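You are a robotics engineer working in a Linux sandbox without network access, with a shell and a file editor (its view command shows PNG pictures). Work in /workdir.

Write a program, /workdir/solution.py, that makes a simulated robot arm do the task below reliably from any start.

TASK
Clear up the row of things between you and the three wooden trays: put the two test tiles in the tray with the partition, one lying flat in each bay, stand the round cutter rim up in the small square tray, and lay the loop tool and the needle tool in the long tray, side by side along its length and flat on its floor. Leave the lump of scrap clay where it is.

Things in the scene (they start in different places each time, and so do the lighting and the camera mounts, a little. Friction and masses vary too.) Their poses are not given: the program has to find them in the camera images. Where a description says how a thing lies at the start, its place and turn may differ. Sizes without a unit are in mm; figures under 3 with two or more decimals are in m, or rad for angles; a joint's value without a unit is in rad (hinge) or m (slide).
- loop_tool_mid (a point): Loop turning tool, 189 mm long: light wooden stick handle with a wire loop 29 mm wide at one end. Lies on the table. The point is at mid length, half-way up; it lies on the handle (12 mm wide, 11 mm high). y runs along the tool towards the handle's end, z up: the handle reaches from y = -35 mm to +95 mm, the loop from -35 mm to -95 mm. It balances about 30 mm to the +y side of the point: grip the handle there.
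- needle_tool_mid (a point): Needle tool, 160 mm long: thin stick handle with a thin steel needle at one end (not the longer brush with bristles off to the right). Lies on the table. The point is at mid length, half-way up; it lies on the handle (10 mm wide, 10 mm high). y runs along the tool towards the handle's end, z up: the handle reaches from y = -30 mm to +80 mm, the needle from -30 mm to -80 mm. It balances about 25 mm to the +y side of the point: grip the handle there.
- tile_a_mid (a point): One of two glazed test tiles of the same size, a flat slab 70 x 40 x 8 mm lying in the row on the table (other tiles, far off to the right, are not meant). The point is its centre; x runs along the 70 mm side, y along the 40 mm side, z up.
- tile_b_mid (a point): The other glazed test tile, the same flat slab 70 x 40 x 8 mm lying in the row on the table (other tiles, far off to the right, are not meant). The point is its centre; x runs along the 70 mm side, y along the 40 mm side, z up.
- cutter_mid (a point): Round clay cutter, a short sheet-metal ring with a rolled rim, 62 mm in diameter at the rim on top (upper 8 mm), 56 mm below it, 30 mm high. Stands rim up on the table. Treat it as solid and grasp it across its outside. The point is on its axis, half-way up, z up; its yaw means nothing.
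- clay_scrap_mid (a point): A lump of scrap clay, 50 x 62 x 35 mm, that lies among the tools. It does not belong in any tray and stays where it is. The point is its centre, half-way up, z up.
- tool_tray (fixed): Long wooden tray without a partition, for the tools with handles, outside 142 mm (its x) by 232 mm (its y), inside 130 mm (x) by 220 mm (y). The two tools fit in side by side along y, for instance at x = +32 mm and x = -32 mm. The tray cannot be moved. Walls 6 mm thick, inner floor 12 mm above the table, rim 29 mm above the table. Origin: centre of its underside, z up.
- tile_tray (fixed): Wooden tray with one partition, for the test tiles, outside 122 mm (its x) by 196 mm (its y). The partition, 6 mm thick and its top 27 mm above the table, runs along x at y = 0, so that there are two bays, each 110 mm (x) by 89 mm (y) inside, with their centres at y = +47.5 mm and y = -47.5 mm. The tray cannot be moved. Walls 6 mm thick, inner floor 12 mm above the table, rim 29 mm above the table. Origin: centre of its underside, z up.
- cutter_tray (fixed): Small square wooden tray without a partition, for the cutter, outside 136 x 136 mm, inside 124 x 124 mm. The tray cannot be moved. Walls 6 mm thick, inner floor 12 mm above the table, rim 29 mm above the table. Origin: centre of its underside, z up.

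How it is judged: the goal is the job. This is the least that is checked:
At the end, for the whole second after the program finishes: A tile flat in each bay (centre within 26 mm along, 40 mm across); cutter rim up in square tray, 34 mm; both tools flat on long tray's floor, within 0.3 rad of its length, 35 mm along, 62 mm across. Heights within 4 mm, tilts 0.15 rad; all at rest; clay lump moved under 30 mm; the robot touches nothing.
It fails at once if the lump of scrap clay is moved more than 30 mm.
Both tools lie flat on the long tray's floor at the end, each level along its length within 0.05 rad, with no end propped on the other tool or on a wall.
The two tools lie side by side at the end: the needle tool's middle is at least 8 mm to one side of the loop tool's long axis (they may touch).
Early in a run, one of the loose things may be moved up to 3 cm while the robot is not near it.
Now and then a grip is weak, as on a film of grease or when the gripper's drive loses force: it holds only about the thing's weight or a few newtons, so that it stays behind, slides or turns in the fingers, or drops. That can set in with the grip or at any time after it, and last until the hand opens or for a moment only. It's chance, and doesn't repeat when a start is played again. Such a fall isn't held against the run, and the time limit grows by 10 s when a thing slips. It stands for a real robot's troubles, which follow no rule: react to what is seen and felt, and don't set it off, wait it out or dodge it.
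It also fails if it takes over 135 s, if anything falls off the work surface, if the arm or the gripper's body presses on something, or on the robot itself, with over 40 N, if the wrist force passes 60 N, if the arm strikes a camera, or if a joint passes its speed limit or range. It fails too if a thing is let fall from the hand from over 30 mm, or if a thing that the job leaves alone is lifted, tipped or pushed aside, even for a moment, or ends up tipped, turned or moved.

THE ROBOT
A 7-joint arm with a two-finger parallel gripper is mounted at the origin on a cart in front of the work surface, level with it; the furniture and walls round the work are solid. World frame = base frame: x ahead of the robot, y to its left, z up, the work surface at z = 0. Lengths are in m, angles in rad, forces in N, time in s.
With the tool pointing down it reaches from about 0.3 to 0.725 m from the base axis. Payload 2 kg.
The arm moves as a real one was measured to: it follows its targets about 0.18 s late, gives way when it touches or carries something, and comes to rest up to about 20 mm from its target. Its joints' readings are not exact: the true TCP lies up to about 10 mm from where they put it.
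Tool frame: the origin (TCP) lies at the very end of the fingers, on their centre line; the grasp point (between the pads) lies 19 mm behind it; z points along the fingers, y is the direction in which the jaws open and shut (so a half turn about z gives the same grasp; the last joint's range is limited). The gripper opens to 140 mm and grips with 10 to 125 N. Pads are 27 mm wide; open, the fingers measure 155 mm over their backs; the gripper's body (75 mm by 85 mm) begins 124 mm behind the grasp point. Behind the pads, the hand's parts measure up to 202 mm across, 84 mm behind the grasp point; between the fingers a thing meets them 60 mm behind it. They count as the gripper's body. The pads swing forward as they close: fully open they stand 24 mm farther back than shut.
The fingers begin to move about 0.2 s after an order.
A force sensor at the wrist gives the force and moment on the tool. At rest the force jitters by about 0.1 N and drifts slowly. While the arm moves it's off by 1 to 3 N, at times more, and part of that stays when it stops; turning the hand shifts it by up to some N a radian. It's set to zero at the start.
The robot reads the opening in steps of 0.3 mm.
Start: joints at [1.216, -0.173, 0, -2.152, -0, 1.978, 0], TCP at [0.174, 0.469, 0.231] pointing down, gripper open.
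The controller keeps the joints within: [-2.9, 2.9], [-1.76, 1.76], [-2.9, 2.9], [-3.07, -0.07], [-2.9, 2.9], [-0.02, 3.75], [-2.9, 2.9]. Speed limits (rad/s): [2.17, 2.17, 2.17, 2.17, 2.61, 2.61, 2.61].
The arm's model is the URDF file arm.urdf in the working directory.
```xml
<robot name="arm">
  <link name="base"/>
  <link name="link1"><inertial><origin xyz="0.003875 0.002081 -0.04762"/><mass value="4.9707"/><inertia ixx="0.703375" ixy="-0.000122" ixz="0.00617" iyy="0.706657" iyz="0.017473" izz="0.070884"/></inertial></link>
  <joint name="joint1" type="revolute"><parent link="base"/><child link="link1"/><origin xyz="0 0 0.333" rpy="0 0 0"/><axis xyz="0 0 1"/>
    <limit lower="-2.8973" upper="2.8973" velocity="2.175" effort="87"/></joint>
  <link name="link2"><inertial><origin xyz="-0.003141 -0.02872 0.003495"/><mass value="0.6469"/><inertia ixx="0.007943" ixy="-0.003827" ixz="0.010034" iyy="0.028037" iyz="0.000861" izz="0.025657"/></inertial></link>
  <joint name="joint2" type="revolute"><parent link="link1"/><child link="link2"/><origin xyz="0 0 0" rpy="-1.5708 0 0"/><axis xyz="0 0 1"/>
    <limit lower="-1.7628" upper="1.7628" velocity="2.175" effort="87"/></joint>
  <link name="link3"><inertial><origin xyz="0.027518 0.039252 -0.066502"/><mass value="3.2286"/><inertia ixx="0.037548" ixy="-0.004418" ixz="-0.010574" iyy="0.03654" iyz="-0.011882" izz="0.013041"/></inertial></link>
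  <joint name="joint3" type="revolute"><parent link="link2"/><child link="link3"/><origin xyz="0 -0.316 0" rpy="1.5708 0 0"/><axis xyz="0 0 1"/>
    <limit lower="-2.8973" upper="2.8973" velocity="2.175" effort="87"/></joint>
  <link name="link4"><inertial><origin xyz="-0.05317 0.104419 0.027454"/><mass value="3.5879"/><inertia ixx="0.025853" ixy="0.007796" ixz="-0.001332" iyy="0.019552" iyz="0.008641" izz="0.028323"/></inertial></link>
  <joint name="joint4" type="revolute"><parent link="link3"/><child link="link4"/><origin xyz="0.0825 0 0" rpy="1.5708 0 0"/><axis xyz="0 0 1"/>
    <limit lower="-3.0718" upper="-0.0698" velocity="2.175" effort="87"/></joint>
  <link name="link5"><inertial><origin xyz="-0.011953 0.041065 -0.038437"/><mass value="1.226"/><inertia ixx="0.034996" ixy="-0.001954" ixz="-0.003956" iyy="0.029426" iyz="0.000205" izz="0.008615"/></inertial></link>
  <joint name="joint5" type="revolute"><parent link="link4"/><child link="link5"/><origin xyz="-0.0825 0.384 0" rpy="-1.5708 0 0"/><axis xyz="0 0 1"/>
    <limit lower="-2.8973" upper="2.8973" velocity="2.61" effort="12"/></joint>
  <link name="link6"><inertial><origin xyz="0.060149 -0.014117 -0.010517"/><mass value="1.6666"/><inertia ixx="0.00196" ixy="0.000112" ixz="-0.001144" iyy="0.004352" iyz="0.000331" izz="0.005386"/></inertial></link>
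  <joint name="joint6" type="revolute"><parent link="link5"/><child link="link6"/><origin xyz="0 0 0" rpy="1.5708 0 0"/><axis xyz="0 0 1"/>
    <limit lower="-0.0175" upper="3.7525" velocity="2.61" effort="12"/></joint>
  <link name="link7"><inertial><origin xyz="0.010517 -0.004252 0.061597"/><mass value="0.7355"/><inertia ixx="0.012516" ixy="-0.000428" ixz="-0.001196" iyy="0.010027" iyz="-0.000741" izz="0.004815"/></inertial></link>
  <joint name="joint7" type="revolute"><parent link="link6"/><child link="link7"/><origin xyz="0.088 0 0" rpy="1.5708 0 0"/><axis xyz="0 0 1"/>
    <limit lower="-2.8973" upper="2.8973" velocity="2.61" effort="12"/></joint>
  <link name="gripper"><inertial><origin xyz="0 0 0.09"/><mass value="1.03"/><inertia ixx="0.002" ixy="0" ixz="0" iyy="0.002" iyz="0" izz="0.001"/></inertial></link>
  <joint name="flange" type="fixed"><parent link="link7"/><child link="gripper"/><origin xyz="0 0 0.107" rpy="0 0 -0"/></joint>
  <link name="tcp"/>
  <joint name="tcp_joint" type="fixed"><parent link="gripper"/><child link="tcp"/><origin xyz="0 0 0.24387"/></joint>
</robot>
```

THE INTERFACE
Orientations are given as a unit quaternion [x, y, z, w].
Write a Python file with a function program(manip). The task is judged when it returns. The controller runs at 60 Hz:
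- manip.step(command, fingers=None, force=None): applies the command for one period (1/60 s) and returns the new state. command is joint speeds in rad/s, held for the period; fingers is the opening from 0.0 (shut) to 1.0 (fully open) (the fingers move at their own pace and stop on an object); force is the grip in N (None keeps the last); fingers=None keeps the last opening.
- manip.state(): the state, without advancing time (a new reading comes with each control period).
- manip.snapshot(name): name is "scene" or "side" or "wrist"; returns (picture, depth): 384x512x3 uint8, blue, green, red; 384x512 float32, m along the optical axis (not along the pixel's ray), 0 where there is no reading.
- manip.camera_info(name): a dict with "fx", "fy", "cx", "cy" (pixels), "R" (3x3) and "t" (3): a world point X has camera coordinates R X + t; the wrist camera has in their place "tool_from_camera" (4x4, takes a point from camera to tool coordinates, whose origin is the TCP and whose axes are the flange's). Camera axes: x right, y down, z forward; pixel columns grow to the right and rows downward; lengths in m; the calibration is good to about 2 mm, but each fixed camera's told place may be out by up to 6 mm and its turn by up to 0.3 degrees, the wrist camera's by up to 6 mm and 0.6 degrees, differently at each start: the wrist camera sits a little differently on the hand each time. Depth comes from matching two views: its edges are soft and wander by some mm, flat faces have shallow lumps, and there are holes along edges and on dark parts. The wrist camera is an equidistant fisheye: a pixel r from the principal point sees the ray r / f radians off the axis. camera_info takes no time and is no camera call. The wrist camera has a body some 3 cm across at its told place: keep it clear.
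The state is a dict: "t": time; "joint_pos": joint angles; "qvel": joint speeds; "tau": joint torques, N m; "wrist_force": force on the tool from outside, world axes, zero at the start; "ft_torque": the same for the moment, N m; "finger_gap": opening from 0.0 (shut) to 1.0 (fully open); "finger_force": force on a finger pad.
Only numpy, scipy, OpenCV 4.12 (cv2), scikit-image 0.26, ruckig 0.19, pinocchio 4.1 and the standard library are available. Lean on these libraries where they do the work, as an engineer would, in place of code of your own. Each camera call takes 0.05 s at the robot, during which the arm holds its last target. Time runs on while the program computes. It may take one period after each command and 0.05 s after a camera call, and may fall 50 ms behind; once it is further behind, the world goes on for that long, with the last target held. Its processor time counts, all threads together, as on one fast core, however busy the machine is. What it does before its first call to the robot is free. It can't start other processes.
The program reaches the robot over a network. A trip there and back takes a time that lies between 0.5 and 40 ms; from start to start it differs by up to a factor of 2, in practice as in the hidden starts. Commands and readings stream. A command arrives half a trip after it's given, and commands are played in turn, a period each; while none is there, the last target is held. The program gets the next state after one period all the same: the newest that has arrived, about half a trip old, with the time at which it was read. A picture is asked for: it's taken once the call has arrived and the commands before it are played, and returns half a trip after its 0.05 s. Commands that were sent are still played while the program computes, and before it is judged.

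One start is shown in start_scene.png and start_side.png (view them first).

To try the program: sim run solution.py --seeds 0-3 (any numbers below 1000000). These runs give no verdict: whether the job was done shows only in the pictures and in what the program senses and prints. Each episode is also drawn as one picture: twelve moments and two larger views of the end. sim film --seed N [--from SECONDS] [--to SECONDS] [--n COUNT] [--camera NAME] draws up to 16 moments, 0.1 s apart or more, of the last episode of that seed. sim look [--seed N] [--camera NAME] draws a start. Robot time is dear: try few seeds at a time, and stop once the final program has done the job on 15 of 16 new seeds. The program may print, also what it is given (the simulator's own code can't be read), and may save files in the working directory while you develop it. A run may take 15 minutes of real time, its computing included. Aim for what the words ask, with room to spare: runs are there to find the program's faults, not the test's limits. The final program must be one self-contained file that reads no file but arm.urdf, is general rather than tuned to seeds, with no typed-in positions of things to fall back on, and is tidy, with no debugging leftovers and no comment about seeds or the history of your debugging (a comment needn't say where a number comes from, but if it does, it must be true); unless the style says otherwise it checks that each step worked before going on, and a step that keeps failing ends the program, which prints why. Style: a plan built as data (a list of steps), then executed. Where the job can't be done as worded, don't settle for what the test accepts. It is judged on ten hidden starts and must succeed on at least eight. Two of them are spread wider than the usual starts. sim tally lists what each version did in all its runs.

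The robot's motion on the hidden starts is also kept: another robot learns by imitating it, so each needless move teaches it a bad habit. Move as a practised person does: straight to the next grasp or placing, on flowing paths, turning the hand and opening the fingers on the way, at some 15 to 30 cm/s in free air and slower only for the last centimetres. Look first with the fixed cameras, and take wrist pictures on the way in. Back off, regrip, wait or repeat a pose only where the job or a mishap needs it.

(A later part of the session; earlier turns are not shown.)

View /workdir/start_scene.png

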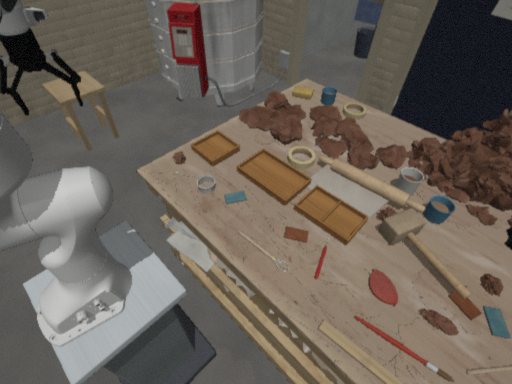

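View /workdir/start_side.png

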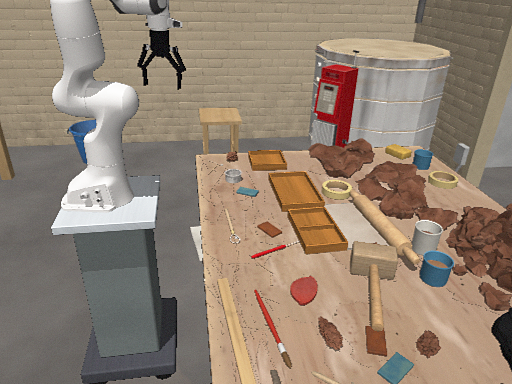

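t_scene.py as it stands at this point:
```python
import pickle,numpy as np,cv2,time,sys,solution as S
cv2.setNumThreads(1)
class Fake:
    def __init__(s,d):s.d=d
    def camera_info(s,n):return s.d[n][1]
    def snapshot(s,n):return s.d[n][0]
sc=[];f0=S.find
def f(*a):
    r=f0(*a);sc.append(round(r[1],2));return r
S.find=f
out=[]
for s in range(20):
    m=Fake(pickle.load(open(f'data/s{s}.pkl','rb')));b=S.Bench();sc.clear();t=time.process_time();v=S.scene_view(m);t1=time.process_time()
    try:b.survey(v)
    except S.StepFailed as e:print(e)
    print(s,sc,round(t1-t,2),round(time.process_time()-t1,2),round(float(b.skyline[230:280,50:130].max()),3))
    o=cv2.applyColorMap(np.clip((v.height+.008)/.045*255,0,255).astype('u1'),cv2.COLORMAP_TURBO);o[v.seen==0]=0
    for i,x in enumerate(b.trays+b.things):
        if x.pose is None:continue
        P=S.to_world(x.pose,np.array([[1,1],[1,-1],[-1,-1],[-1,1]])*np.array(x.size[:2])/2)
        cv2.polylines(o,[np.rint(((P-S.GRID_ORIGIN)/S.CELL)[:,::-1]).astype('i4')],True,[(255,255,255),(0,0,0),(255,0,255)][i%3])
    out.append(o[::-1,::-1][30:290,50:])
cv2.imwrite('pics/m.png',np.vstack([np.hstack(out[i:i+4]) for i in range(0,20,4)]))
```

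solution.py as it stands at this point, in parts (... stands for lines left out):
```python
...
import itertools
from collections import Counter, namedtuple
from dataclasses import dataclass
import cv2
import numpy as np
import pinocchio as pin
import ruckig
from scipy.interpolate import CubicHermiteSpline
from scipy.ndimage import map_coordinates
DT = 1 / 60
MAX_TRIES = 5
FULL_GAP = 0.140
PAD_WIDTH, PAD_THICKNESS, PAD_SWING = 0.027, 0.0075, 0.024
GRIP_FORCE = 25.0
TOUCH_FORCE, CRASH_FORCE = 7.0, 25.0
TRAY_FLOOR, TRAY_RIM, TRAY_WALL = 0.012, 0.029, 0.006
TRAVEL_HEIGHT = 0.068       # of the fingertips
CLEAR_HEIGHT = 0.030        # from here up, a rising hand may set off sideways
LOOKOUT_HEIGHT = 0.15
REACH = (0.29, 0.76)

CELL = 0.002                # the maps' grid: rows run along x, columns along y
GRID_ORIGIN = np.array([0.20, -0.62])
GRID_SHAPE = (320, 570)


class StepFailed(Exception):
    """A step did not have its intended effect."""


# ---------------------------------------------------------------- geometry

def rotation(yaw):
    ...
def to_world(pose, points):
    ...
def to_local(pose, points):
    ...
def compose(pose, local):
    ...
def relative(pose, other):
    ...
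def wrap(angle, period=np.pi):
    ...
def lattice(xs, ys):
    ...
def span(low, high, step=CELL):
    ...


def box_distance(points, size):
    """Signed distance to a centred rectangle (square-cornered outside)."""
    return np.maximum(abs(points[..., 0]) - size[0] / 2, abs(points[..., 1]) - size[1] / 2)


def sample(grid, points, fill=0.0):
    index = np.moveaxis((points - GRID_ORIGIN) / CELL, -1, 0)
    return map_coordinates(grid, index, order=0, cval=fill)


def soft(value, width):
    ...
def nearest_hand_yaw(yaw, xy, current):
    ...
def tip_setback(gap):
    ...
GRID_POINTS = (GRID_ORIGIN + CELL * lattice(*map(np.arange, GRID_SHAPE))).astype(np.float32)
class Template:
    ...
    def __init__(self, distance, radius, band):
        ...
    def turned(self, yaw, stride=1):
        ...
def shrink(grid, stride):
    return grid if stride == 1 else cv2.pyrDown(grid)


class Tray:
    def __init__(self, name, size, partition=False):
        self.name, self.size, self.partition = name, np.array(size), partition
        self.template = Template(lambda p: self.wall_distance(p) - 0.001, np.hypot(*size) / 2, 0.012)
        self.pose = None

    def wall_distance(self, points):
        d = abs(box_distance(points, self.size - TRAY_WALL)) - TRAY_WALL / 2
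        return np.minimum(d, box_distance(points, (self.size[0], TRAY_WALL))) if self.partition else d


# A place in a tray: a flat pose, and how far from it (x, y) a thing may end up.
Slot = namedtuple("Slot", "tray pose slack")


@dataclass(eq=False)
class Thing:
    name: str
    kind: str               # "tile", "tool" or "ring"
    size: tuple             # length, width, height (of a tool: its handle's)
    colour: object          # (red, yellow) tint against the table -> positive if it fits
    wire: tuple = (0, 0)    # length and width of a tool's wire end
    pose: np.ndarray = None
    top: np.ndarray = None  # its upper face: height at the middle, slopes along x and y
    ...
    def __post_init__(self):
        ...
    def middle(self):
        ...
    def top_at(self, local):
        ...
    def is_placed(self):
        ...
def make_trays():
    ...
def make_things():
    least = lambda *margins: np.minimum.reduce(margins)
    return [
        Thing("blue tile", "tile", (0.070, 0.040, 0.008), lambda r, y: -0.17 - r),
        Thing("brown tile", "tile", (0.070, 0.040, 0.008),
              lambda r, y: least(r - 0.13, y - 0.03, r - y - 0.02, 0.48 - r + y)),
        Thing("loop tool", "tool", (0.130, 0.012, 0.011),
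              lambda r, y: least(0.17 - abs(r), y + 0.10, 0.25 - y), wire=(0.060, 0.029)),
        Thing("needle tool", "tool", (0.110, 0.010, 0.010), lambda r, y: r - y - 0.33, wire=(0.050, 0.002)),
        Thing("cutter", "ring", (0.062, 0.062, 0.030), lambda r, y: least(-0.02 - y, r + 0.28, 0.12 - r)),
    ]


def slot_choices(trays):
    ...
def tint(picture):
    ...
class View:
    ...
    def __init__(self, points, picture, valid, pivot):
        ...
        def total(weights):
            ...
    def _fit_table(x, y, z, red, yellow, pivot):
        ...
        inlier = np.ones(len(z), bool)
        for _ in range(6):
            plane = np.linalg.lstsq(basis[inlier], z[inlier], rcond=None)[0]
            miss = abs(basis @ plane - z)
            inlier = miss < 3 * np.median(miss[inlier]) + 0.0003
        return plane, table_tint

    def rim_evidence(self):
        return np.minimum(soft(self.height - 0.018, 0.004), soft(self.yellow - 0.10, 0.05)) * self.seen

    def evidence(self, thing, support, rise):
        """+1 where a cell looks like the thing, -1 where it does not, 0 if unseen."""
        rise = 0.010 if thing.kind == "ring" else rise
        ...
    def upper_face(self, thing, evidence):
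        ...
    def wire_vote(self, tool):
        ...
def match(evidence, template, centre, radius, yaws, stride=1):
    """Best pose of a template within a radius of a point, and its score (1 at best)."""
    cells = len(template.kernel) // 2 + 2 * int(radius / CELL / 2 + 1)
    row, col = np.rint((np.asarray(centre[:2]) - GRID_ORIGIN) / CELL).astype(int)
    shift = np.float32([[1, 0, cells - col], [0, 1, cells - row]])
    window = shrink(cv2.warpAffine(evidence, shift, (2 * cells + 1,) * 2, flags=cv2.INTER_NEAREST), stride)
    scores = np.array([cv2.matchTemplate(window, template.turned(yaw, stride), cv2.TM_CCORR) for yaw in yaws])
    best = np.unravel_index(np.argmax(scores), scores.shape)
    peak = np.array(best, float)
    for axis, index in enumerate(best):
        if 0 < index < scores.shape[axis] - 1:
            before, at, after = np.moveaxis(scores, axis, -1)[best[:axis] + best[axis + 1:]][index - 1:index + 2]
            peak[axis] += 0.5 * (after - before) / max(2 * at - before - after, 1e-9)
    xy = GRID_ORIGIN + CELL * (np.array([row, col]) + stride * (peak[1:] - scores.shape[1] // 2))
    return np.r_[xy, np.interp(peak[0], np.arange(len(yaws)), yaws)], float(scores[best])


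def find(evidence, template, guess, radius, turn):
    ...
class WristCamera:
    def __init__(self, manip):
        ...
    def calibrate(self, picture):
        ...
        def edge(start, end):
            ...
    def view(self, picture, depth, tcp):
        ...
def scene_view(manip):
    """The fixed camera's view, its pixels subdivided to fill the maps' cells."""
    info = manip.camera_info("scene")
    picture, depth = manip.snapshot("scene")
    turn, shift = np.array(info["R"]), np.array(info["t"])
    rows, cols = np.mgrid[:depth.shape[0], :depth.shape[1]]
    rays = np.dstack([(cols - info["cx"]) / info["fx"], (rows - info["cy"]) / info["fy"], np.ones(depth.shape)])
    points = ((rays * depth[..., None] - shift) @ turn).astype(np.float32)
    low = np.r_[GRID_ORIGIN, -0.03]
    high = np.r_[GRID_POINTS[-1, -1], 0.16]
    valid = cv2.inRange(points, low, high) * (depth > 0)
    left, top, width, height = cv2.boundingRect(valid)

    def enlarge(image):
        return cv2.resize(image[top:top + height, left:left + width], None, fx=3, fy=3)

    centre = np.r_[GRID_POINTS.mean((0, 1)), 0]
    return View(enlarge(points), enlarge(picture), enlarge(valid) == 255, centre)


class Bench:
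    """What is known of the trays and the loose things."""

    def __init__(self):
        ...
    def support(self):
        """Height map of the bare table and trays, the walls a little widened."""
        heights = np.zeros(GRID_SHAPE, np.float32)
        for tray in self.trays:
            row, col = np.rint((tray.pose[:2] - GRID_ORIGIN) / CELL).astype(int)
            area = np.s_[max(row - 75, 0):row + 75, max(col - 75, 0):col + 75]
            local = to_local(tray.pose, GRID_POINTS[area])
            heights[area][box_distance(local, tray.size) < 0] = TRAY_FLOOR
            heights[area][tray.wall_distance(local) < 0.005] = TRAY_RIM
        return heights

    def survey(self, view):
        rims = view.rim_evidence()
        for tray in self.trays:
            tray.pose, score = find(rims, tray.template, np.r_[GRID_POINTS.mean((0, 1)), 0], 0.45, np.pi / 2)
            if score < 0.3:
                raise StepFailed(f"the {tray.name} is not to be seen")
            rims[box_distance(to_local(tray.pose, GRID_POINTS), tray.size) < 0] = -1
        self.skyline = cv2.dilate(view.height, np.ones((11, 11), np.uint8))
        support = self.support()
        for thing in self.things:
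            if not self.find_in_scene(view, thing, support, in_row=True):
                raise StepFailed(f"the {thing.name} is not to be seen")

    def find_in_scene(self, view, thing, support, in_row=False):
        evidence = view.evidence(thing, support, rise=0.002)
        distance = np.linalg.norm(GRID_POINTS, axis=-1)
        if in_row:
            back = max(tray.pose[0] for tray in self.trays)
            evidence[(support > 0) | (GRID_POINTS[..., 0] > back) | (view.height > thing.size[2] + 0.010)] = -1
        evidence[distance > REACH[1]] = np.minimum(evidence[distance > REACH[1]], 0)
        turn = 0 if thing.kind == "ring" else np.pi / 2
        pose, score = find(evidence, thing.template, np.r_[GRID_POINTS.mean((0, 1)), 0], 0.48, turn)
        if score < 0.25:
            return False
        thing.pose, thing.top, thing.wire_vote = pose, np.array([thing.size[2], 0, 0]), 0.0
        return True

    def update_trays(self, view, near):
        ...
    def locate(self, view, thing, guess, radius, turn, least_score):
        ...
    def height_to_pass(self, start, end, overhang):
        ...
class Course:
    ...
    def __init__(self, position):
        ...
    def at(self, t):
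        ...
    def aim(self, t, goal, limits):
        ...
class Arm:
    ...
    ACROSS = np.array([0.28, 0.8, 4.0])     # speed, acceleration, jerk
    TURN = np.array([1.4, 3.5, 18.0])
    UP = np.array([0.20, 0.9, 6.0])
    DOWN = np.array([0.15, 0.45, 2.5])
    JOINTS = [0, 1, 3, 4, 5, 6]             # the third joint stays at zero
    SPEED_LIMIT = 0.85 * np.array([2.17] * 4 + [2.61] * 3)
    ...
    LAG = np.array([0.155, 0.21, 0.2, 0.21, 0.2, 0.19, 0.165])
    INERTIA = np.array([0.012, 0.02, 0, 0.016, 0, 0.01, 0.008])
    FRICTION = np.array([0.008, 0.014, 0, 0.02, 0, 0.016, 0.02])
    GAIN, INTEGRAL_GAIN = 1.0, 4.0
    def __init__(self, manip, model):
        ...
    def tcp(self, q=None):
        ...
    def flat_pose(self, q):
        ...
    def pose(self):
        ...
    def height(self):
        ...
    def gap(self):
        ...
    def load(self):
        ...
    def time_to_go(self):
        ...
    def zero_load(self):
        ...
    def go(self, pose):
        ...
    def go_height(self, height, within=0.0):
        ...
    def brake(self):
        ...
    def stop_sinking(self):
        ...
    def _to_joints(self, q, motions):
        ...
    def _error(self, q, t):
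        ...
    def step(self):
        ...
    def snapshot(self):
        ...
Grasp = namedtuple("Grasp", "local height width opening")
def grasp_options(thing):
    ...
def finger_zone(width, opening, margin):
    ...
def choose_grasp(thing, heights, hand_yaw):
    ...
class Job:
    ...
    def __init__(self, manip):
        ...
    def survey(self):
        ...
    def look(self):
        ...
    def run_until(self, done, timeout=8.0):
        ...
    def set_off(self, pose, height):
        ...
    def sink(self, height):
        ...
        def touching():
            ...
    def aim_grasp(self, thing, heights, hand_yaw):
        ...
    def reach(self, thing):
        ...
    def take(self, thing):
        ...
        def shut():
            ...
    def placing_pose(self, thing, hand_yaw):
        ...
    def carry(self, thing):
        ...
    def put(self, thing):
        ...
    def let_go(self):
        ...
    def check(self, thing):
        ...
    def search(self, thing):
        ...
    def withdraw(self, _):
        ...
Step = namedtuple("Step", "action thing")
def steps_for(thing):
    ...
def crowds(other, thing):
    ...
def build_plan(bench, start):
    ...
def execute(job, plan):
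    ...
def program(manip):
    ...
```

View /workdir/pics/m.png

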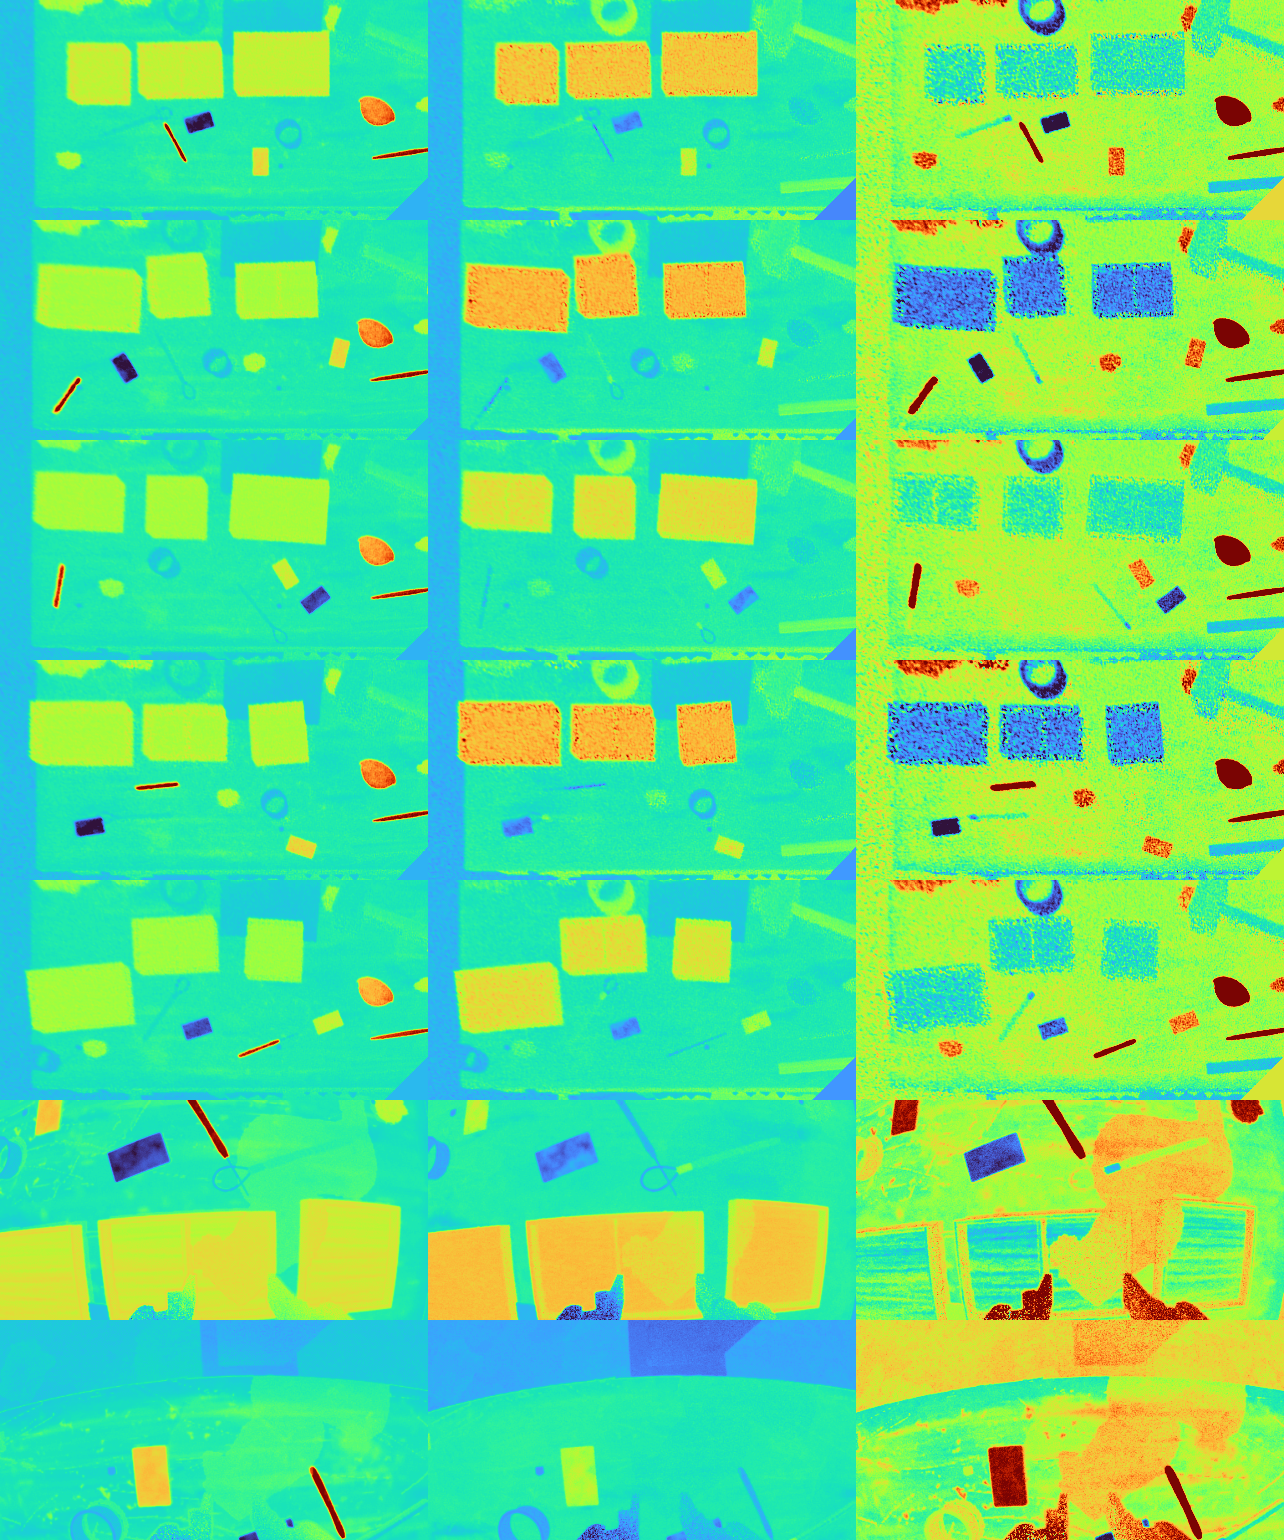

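```bash
cd /workdir; python - <<'E'
s=open('solution.py').read()
s=s.replace("""    low = np.r_[GRID_ORIGIN, -0.03]
    high = np.r_[GRID_POINTS[-1, -1], 0.16]
    valid = cv2.inRange(points, low, high) * (depth > 0)""","""    valid = cv2.inRange(points, np.float32([*GRID_ORIGIN, -0.03]), np.float32([*GRID_POINTS[-1, -1], 0.16])) * (depth > 0)""")
s=s.replace("""    centre = np.r_[GRID_POINTS.mean((0, 1)), 0]
""","").replace("== 255, centre)","== 255, BENCH_CENTRE)")
s=s.replace("np.r_[GRID_POINTS.mean((0, 1)), 0], 0.45","BENCH_CENTRE, BENCH_EXTENT").replace("np.r_[GRID_POINTS.mean((0, 1)), 0], 0.48","BENCH_CENTRE, BENCH_EXTENT")
s=s.replace("GRID_SHAPE = (320, 570)\n","GRID_SHAPE = (320, 570)\nBENCH_CENTRE = np.array([0.50, -0.06, 0.0])     # the part of the bench that is searched\nBENCH_EXTENT = (0.22, 0.46)\n")
s=s.replace("""    cells = len(template.kernel) // 2 + 2 * int(radius / CELL / 2 + 1)
    row, col = np.rint((np.asarray(centre[:2]) - GRID_ORIGIN) / CELL).astype(int)
    shift = np.float32([[1, 0, cells - col], [0, 1, cells - row]])
    window = shrink(cv2.warpAffine(evidence, shift, (2 * cells + 1,) * 2, flags=cv2.INTER_NEAREST), stride)
""","""    rows, cols = len(template.kernel) // 2 + 2 * (np.ones(2) * radius / CELL / 2 + 1).astype(int)
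    row, col = cell_of(centre)
    shift = np.float32([[1, 0, cols - col], [0, 1, rows - row]])
    window = shrink(cv2.warpAffine(evidence, shift, (2 * cols + 1, 2 * rows + 1), flags=cv2.INTER_NEAREST), stride)
""").replace("(peak[1:] - scores.shape[1] // 2)","(peak[1:] - np.array(scores.shape[1:]) // 2)")
s=s.replace("row, col = np.rint((tray.pose[:2] - GRID_ORIGIN) / CELL).astype(int)","row, col = cell_of(tray.pose)")
s=s.replace("def sample(grid","def cell_of(point):\n    return np.rint((point[:2] - GRID_ORIGIN) / CELL).astype(int)\n\n\ndef sample(grid")
open('solution.py','w').write(s)
E
OMP_NUM_THREADS=1 python t_scene.py
```

View /workdir/pics/m.png

```text
0 [0.65, 0.52, 0.43, 0.86, 0.79, 0.63, 0.8, 0.48] 0.06 0.17 0.069
1 [0.54, 0.64, 0.47, 0.84, 0.91, 0.43, 0.81, 0.66] 0.03 0.17 0.07
2 [0.63, 0.45, 0.55, 0.87, 0.88, 0.49, 0.66, 0.51] 0.02 0.16 0.068
3 [0.62, 0.56, 0.4, 0.88, 0.81, 0.52, 0.74, 0.47] 0.02 0.17 0.069
4 [0.58, 0.49, 0.44, 0.86, 0.88, 0.69, 0.74, 0.44] 0.02 0.17 0.07
5 [0.62, 0.54, 0.37, 0.87, 0.72, 0.52, 0.83, 0.41] 0.02 0.16 0.068
6 [0.44, 0.52, 0.66, 0.89, 0.84, 0.52, 0.65, 0.56] 0.02 0.16 0.071
7 [0.64, 0.44, 0.53, 0.79, 0.88, 0.61, 0.79, 0.44] 0.02 0.16 0.069
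8 [0.61, 0.52, 0.46, 0.84, 0.83, 0.46, 0.8, 0.67] 0.02 0.16 0.071
9 [0.53, 0.36, 0.65, 0.85, 0.85, 0.58, 0.76, 0.63] 0.02 0.16 0.07
10 [0.46, 0.63, 0.56, 0.89, 0.88, 0.52, 0.58, 0.41] 0.02 0.16 0.069
11 [0.52, 0.33, 0.63, 0.78, 0.89, 0.43, 0.82, 0.66] 0.02 0.16 0.069
12 [0.54, 0.62, 0.42, 0.9, 0.82, 0.4, 0.82, 0.47] 0.02 0.16 0.07
13 [0.65, 0.44, 0.54, 0.83, 0.85, 0.48, 0.72, 0.74] 0.02 0.16 0.068
14 [0.54, 0.43, 0.66, 0.87, 0.88, 0.49, 0.7, 0.29] 0.02 0.16 0.069
15 [0.48, 0.58, 0.49, 0.88, 0.89, 0.51, 0.83, 0.47] 0.02 0.16 0.07
16 [0.64, 0.53, 0.31, 0.86, 0.77, 0.44, 0.83, 0.4] 0.02 0.16 0.069
17 [0.53, 0.6, 0.48, 0.73, 0.88, 0.62, 0.8, 0.69] 0.02 0.16 0.069
18 [0.52, 0.41, 0.65, 0.85, 0.87, 0.61, 0.65, 0.48] 0.02 0.16 0.069
19 [0.56, 0.38, 0.63, 0.82, 0.85, 0.7, 0.72, 0.39] 0.02 0.16 0.068
```

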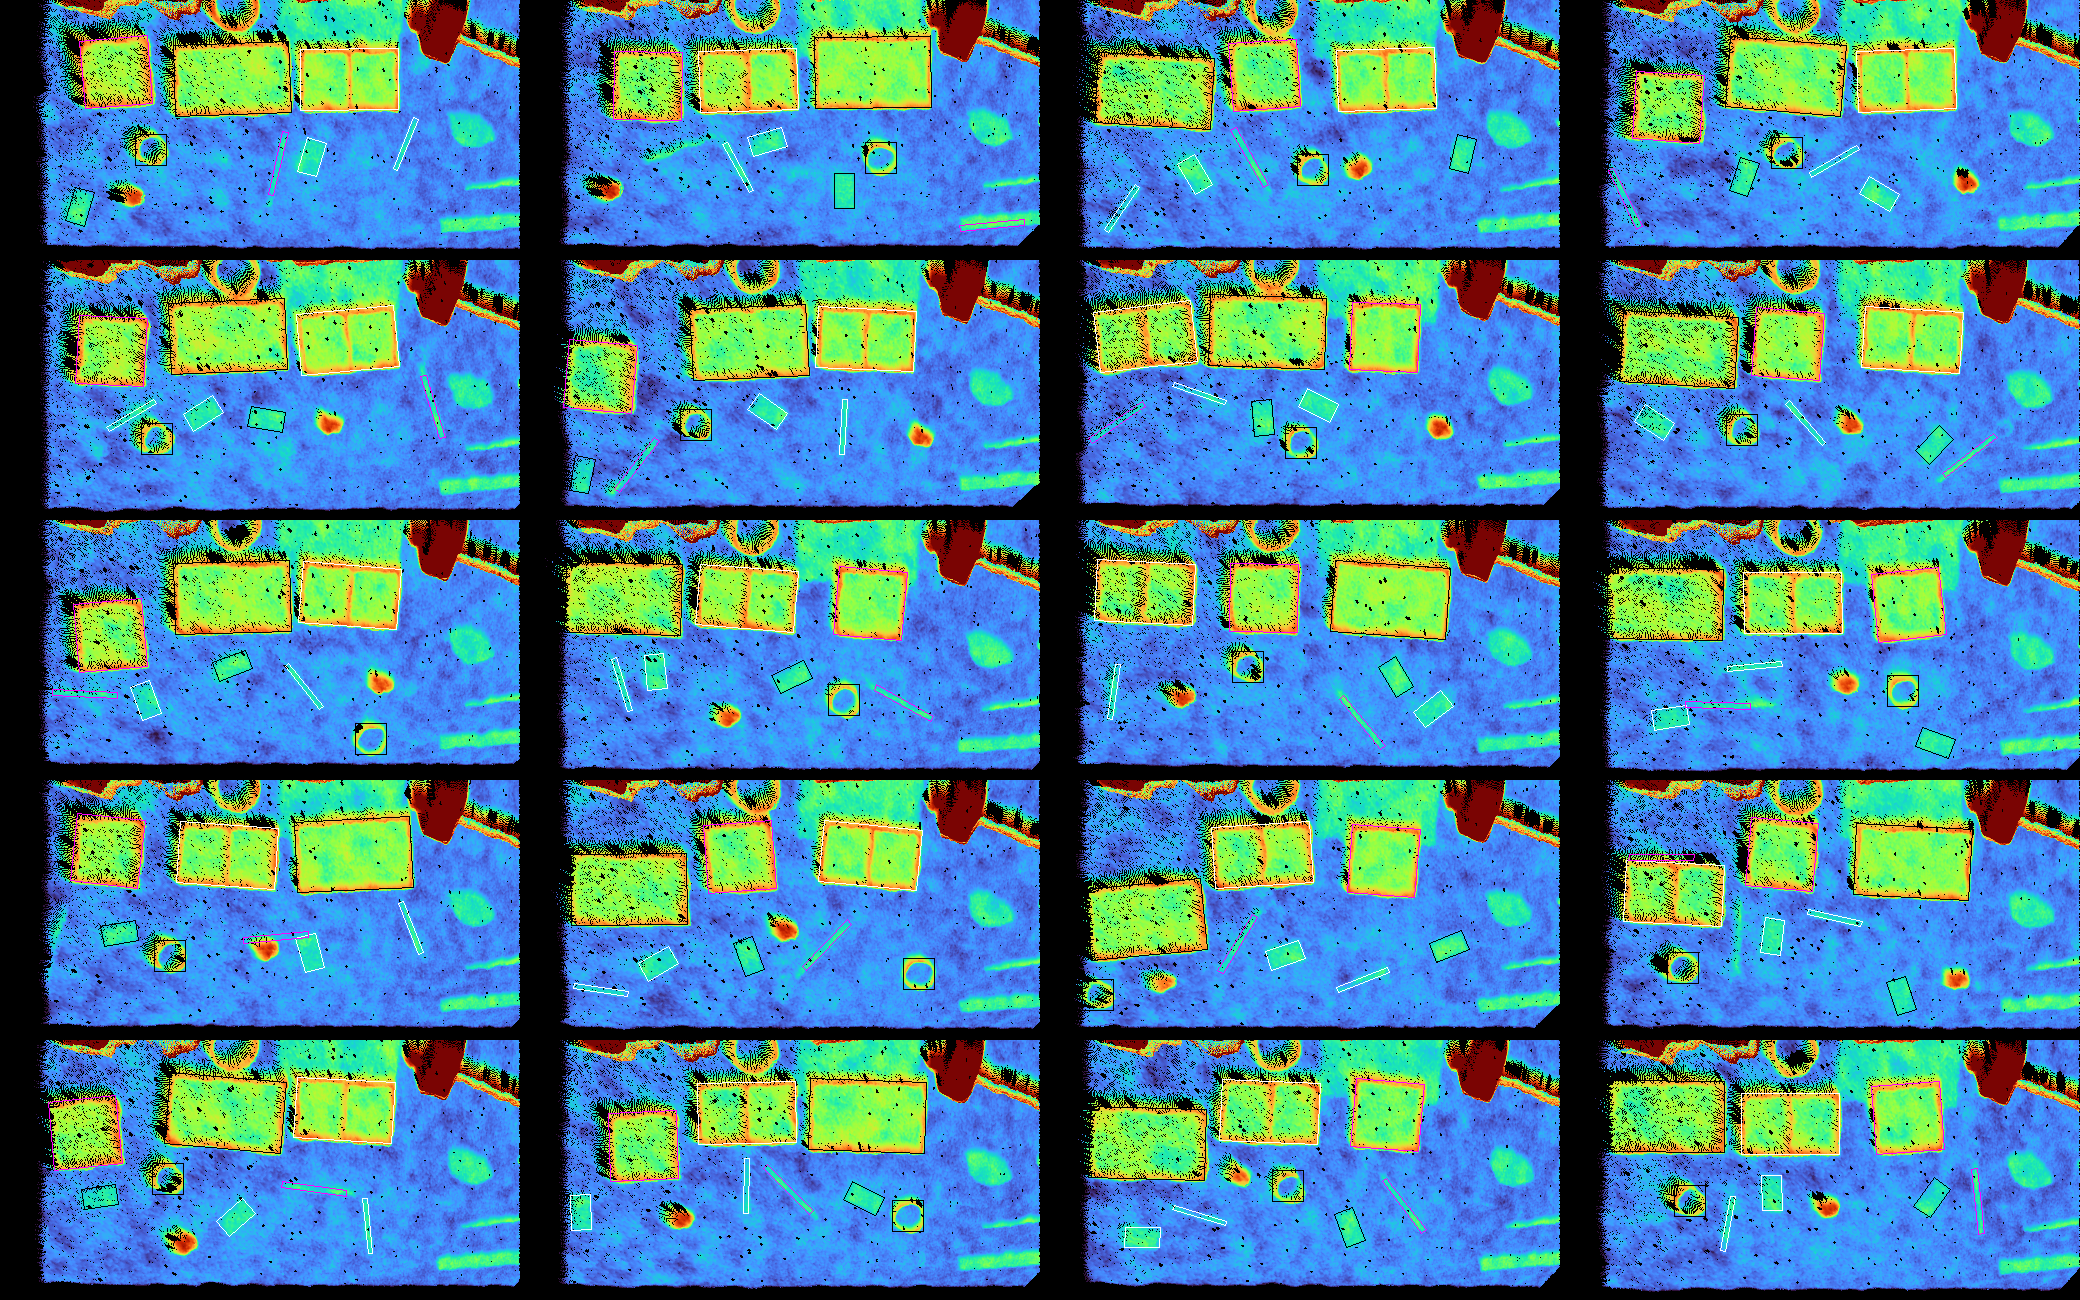

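```bash
cd /workdir; cat > a5.py <<'E'
import pickle,numpy as np,cv2,solution as S
exec(open('t_scene.py').read().split('sc=[]')[0])
out=[]
cm=lambda x:cv2.applyColorMap(np.clip(x*255,0,255).astype('u1'),cv2.COLORMAP_TURBO)[::-1,::-1][80:290,70:]
for s in (1,3,10,11,12,15,6):
    d=pickle.load(open(f'data/s{s}.pkl','rb'));v=S.scene_view(Fake(d));row=[]
    (im,dep),c=d['scene']
    P=np.dstack([S.GRID_POINTS,np.full(S.GRID_SHAPE,.008+v.table_z)])@c['R'].T+c['t']
    u=(P[...,0]/P[...,2]*c['fx']+c['cx']).astype('f');w=(P[...,1]/P[...,2]*c['fy']+c['cy']).astype('f')
    o=cv2.remap(im,u,w,cv2.INTER_CUBIC);r,y=S.tint(o);g=np.log(o[...,1].astype('f')+4)
    G=lambda x,s:cv2.GaussianBlur(x,(0,0),s)
    h=G(v.height*v.seen,1.5)/(G(v.seen,1.5)+1e-6)
    th=lambda x,k:cv2.morphologyEx(x,cv2.MORPH_TOPHAT,cv2.getStructuringElement(2,(k,k)))
    row=[cm(th(h,19)/.008),cm(th(G(y-r,1.2),11)/.1),cm(th(G(g,1),11)/.2)]
    out.append(np.hstack(row))
cv2.imwrite('pics/m.png',np.vstack(out))
E
python a5.py
```

View /workdir/pics/m.png

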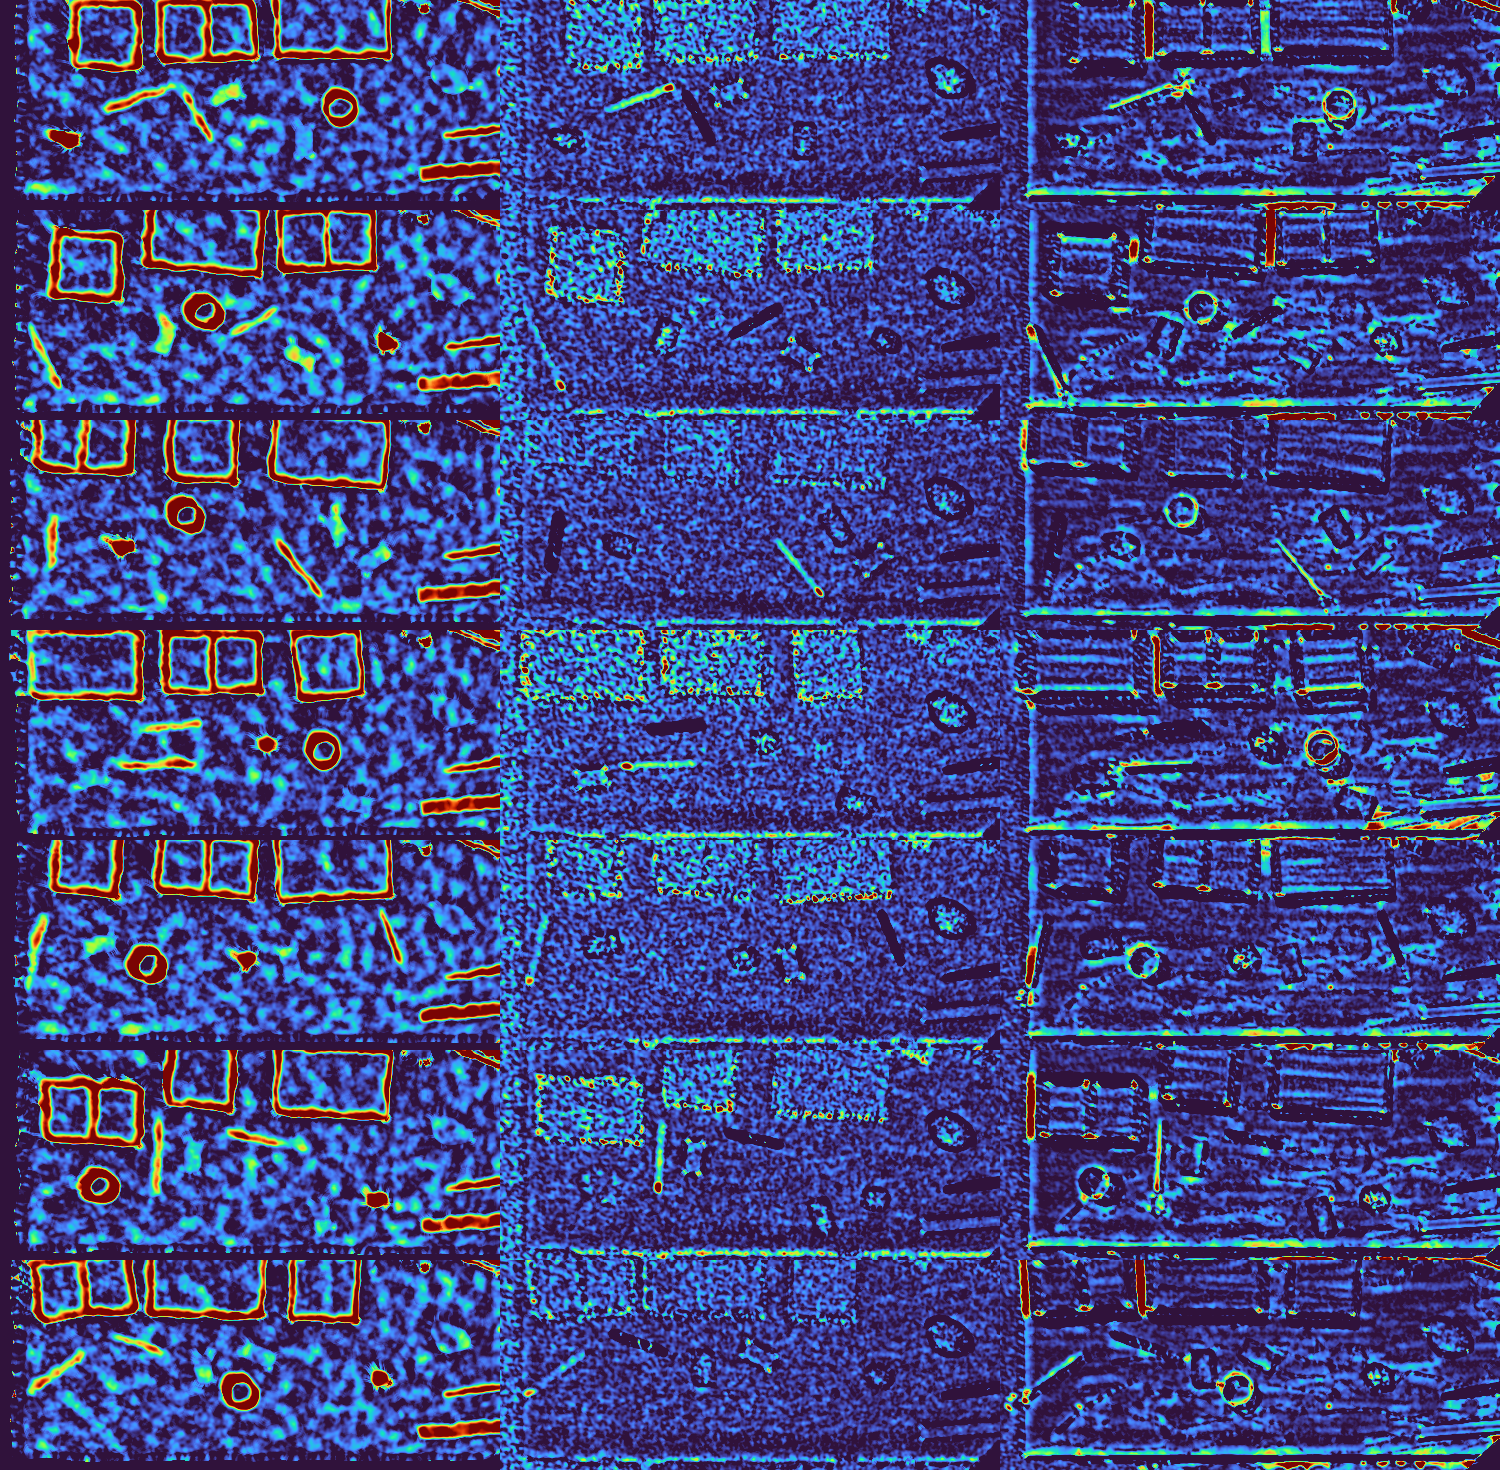

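```bash
cd /workdir; python - <<'E'
s=open('solution.py').read()
s=s.replace('''    def rim_evidence(self):''','''    def fill_holes(self):
        weight = cv2.GaussianBlur(self.seen, (0, 0), 1.2)
        self.height, self.red, self.yellow = (cv2.GaussianBlur(grid, (0, 0), 1.2) / np.maximum(weight, 1e-6)
                                              for grid in (self.height, self.red, self.yellow))
        self.seen = (weight > 0.05).astype(np.float32)
        return self

    def pale_stick_evidence(self):
        """From afar, bare wood shows on the table only as a faint ridge in both height and hue."""
        def ridge(grid, width):
            disc = cv2.getStructuringElement(cv2.MORPH_ELLIPSE, (width, width))
            return cv2.morphologyEx(grid, cv2.MORPH_TOPHAT, disc)

        raised, paler = ridge(self.height, 19) / 0.004, ridge(self.yellow - self.red, 11) / 0.035
        return np.clip(2 * np.minimum(raised, 1) * np.minimum(paler, 1) - 1, -1, 1) * self.seen

    def rim_evidence(self):''')
s=s.replace("== 255, BENCH_CENTRE)","== 255, BENCH_CENTRE).fill_holes()")
s=s.replace("""        distance = np.linalg.norm(GRID_POINTS, axis=-1)
""","""        if thing.pale:
            evidence = np.where(thing.colour(view.red, view.yellow) > 0, view.pale_stick_evidence(), -view.seen)
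        distance = np.linalg.norm(GRID_POINTS, axis=-1)
""")
s=s.replace("    pose: np.ndarray = None\n","    pale: bool = False      # much the colour of the table\n    pose: np.ndarray = None\n").replace("wire=(0.060, 0.029))","wire=(0.060, 0.029), pale=True)")
open('solution.py','w').write(s)
s=open('t_scene.py').read()
s=s.replace("r=f0(*a);sc.append(round(r[1],2));return r","""r=f0(*a);e=a[0].copy();e[np.linalg.norm(S.GRID_POINTS-r[0][:2],axis=-1)<.075]=-1;sc.append('%.2f/%.2f'%(r[1],f0(e,*a[1:])[1]));return r""").replace("print(s,sc,","print(s,*sc,")
open('t_scene.py','w').write(s)
E
OMP_NUM_THREADS=1 python t_scene.py
```

View /workdir/pics/m.png

```text
0 0.64/0.38 0.58/0.47 0.52/0.24 0.87/0.26 0.84/0.26 0.65/0.23 0.81/0.47 0.50/0.09 0.06 0.36 0.068
1 0.59/0.36 0.63/0.53 0.56/0.25 0.85/0.24 0.91/0.24 0.63/0.24 0.85/0.53 0.68/0.09 0.04 0.35 0.069
2 0.61/0.35 0.56/0.47 0.60/0.24 0.88/0.21 0.88/0.21 0.72/0.23 0.71/0.61 0.59/0.09 0.04 0.34 0.067
3 0.63/0.37 0.60/0.51 0.52/0.23 0.88/0.25 0.84/0.25 0.38/0.23 0.75/0.55 0.51/0.10 0.04 0.35 0.068
4 0.57/0.31 0.55/0.45 0.55/0.27 0.88/0.24 0.88/0.24 0.51/0.24 0.80/0.52 0.51/0.10 0.04 0.35 0.068
5 0.62/0.35 0.57/0.48 0.38/0.14 0.88/0.22 0.81/0.22 0.42/0.23 0.86/0.55 0.50/0.10 0.04 0.35 0.067
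6 0.53/0.34 0.59/0.48 0.68/0.32 0.89/0.22 0.86/0.22 0.28/0.22 0.69/0.53 0.61/0.11 0.04 0.35 0.07
7 0.64/0.37 0.55/0.46 0.59/0.24 0.86/0.23 0.88/0.23 0.63/0.22 0.83/0.55 0.53/0.13 0.04 0.35 0.068
8 0.62/0.38 0.59/0.49 0.54/0.25 0.86/0.25 0.87/0.25 0.52/0.24 0.83/0.50 0.69/0.10 0.04 0.35 0.07
9 0.60/0.36 0.44/0.36 0.67/0.29 0.89/0.26 0.85/0.26 0.58/0.24 0.80/0.56 0.63/0.09 0.04 0.34 0.069
10 0.54/0.31 0.65/0.54 0.65/0.28 0.89/0.27 0.87/0.28 0.64/0.22 0.69/0.55 0.51/0.08 0.03 0.34 0.068
11 0.59/0.36 0.39/0.30 0.63/0.26 0.82/0.22 0.88/0.22 0.67/0.21 0.82/0.54 0.67/0.09 0.03 0.34 0.068
12 0.61/0.36 0.62/0.51 0.55/0.27 0.89/0.25 0.87/0.25 0.27/0.24 0.87/0.56 0.48/0.12 0.04 0.34 0.068
13 0.67/0.40 0.51/0.41 0.60/0.25 0.87/0.23 0.87/0.24 0.68/0.24 0.78/0.57 0.74/0.11 0.04 0.34 0.067
14 0.61/0.37 0.47/0.38 0.66/0.29 0.88/0.24 0.87/0.24 0.60/0.24 0.70/0.57 0.37/0.10 0.03 0.35 0.068
15 0.54/0.31 0.60/0.50 0.55/0.23 0.90/0.23 0.90/0.23 0.66/0.24 0.82/0.54 0.51/0.09 0.04 0.35 0.069
16 0.64/0.39 0.58/0.48 0.38/0.21 0.87/0.19 0.84/0.19 0.63/0.24 0.88/0.60 0.45/0.09 0.03 0.35 0.068
17 0.59/0.34 0.60/0.50 0.57/0.26 0.84/0.26 0.89/0.26 0.73/0.22 0.80/0.60 0.74/0.09 0.04 0.35 0.068
18 0.59/0.35 0.45/0.37 0.62/0.27 0.89/0.22 0.88/0.22 0.58/0.22 0.67/0.51 0.53/0.09 0.04 0.34 0.068
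19 0.61/0.37 0.41/0.31 0.65/0.27 0.85/0.26 0.86/0.26 0.63/0.24 0.74/0.59 0.42/0.11 0.03 0.34 0.068
```

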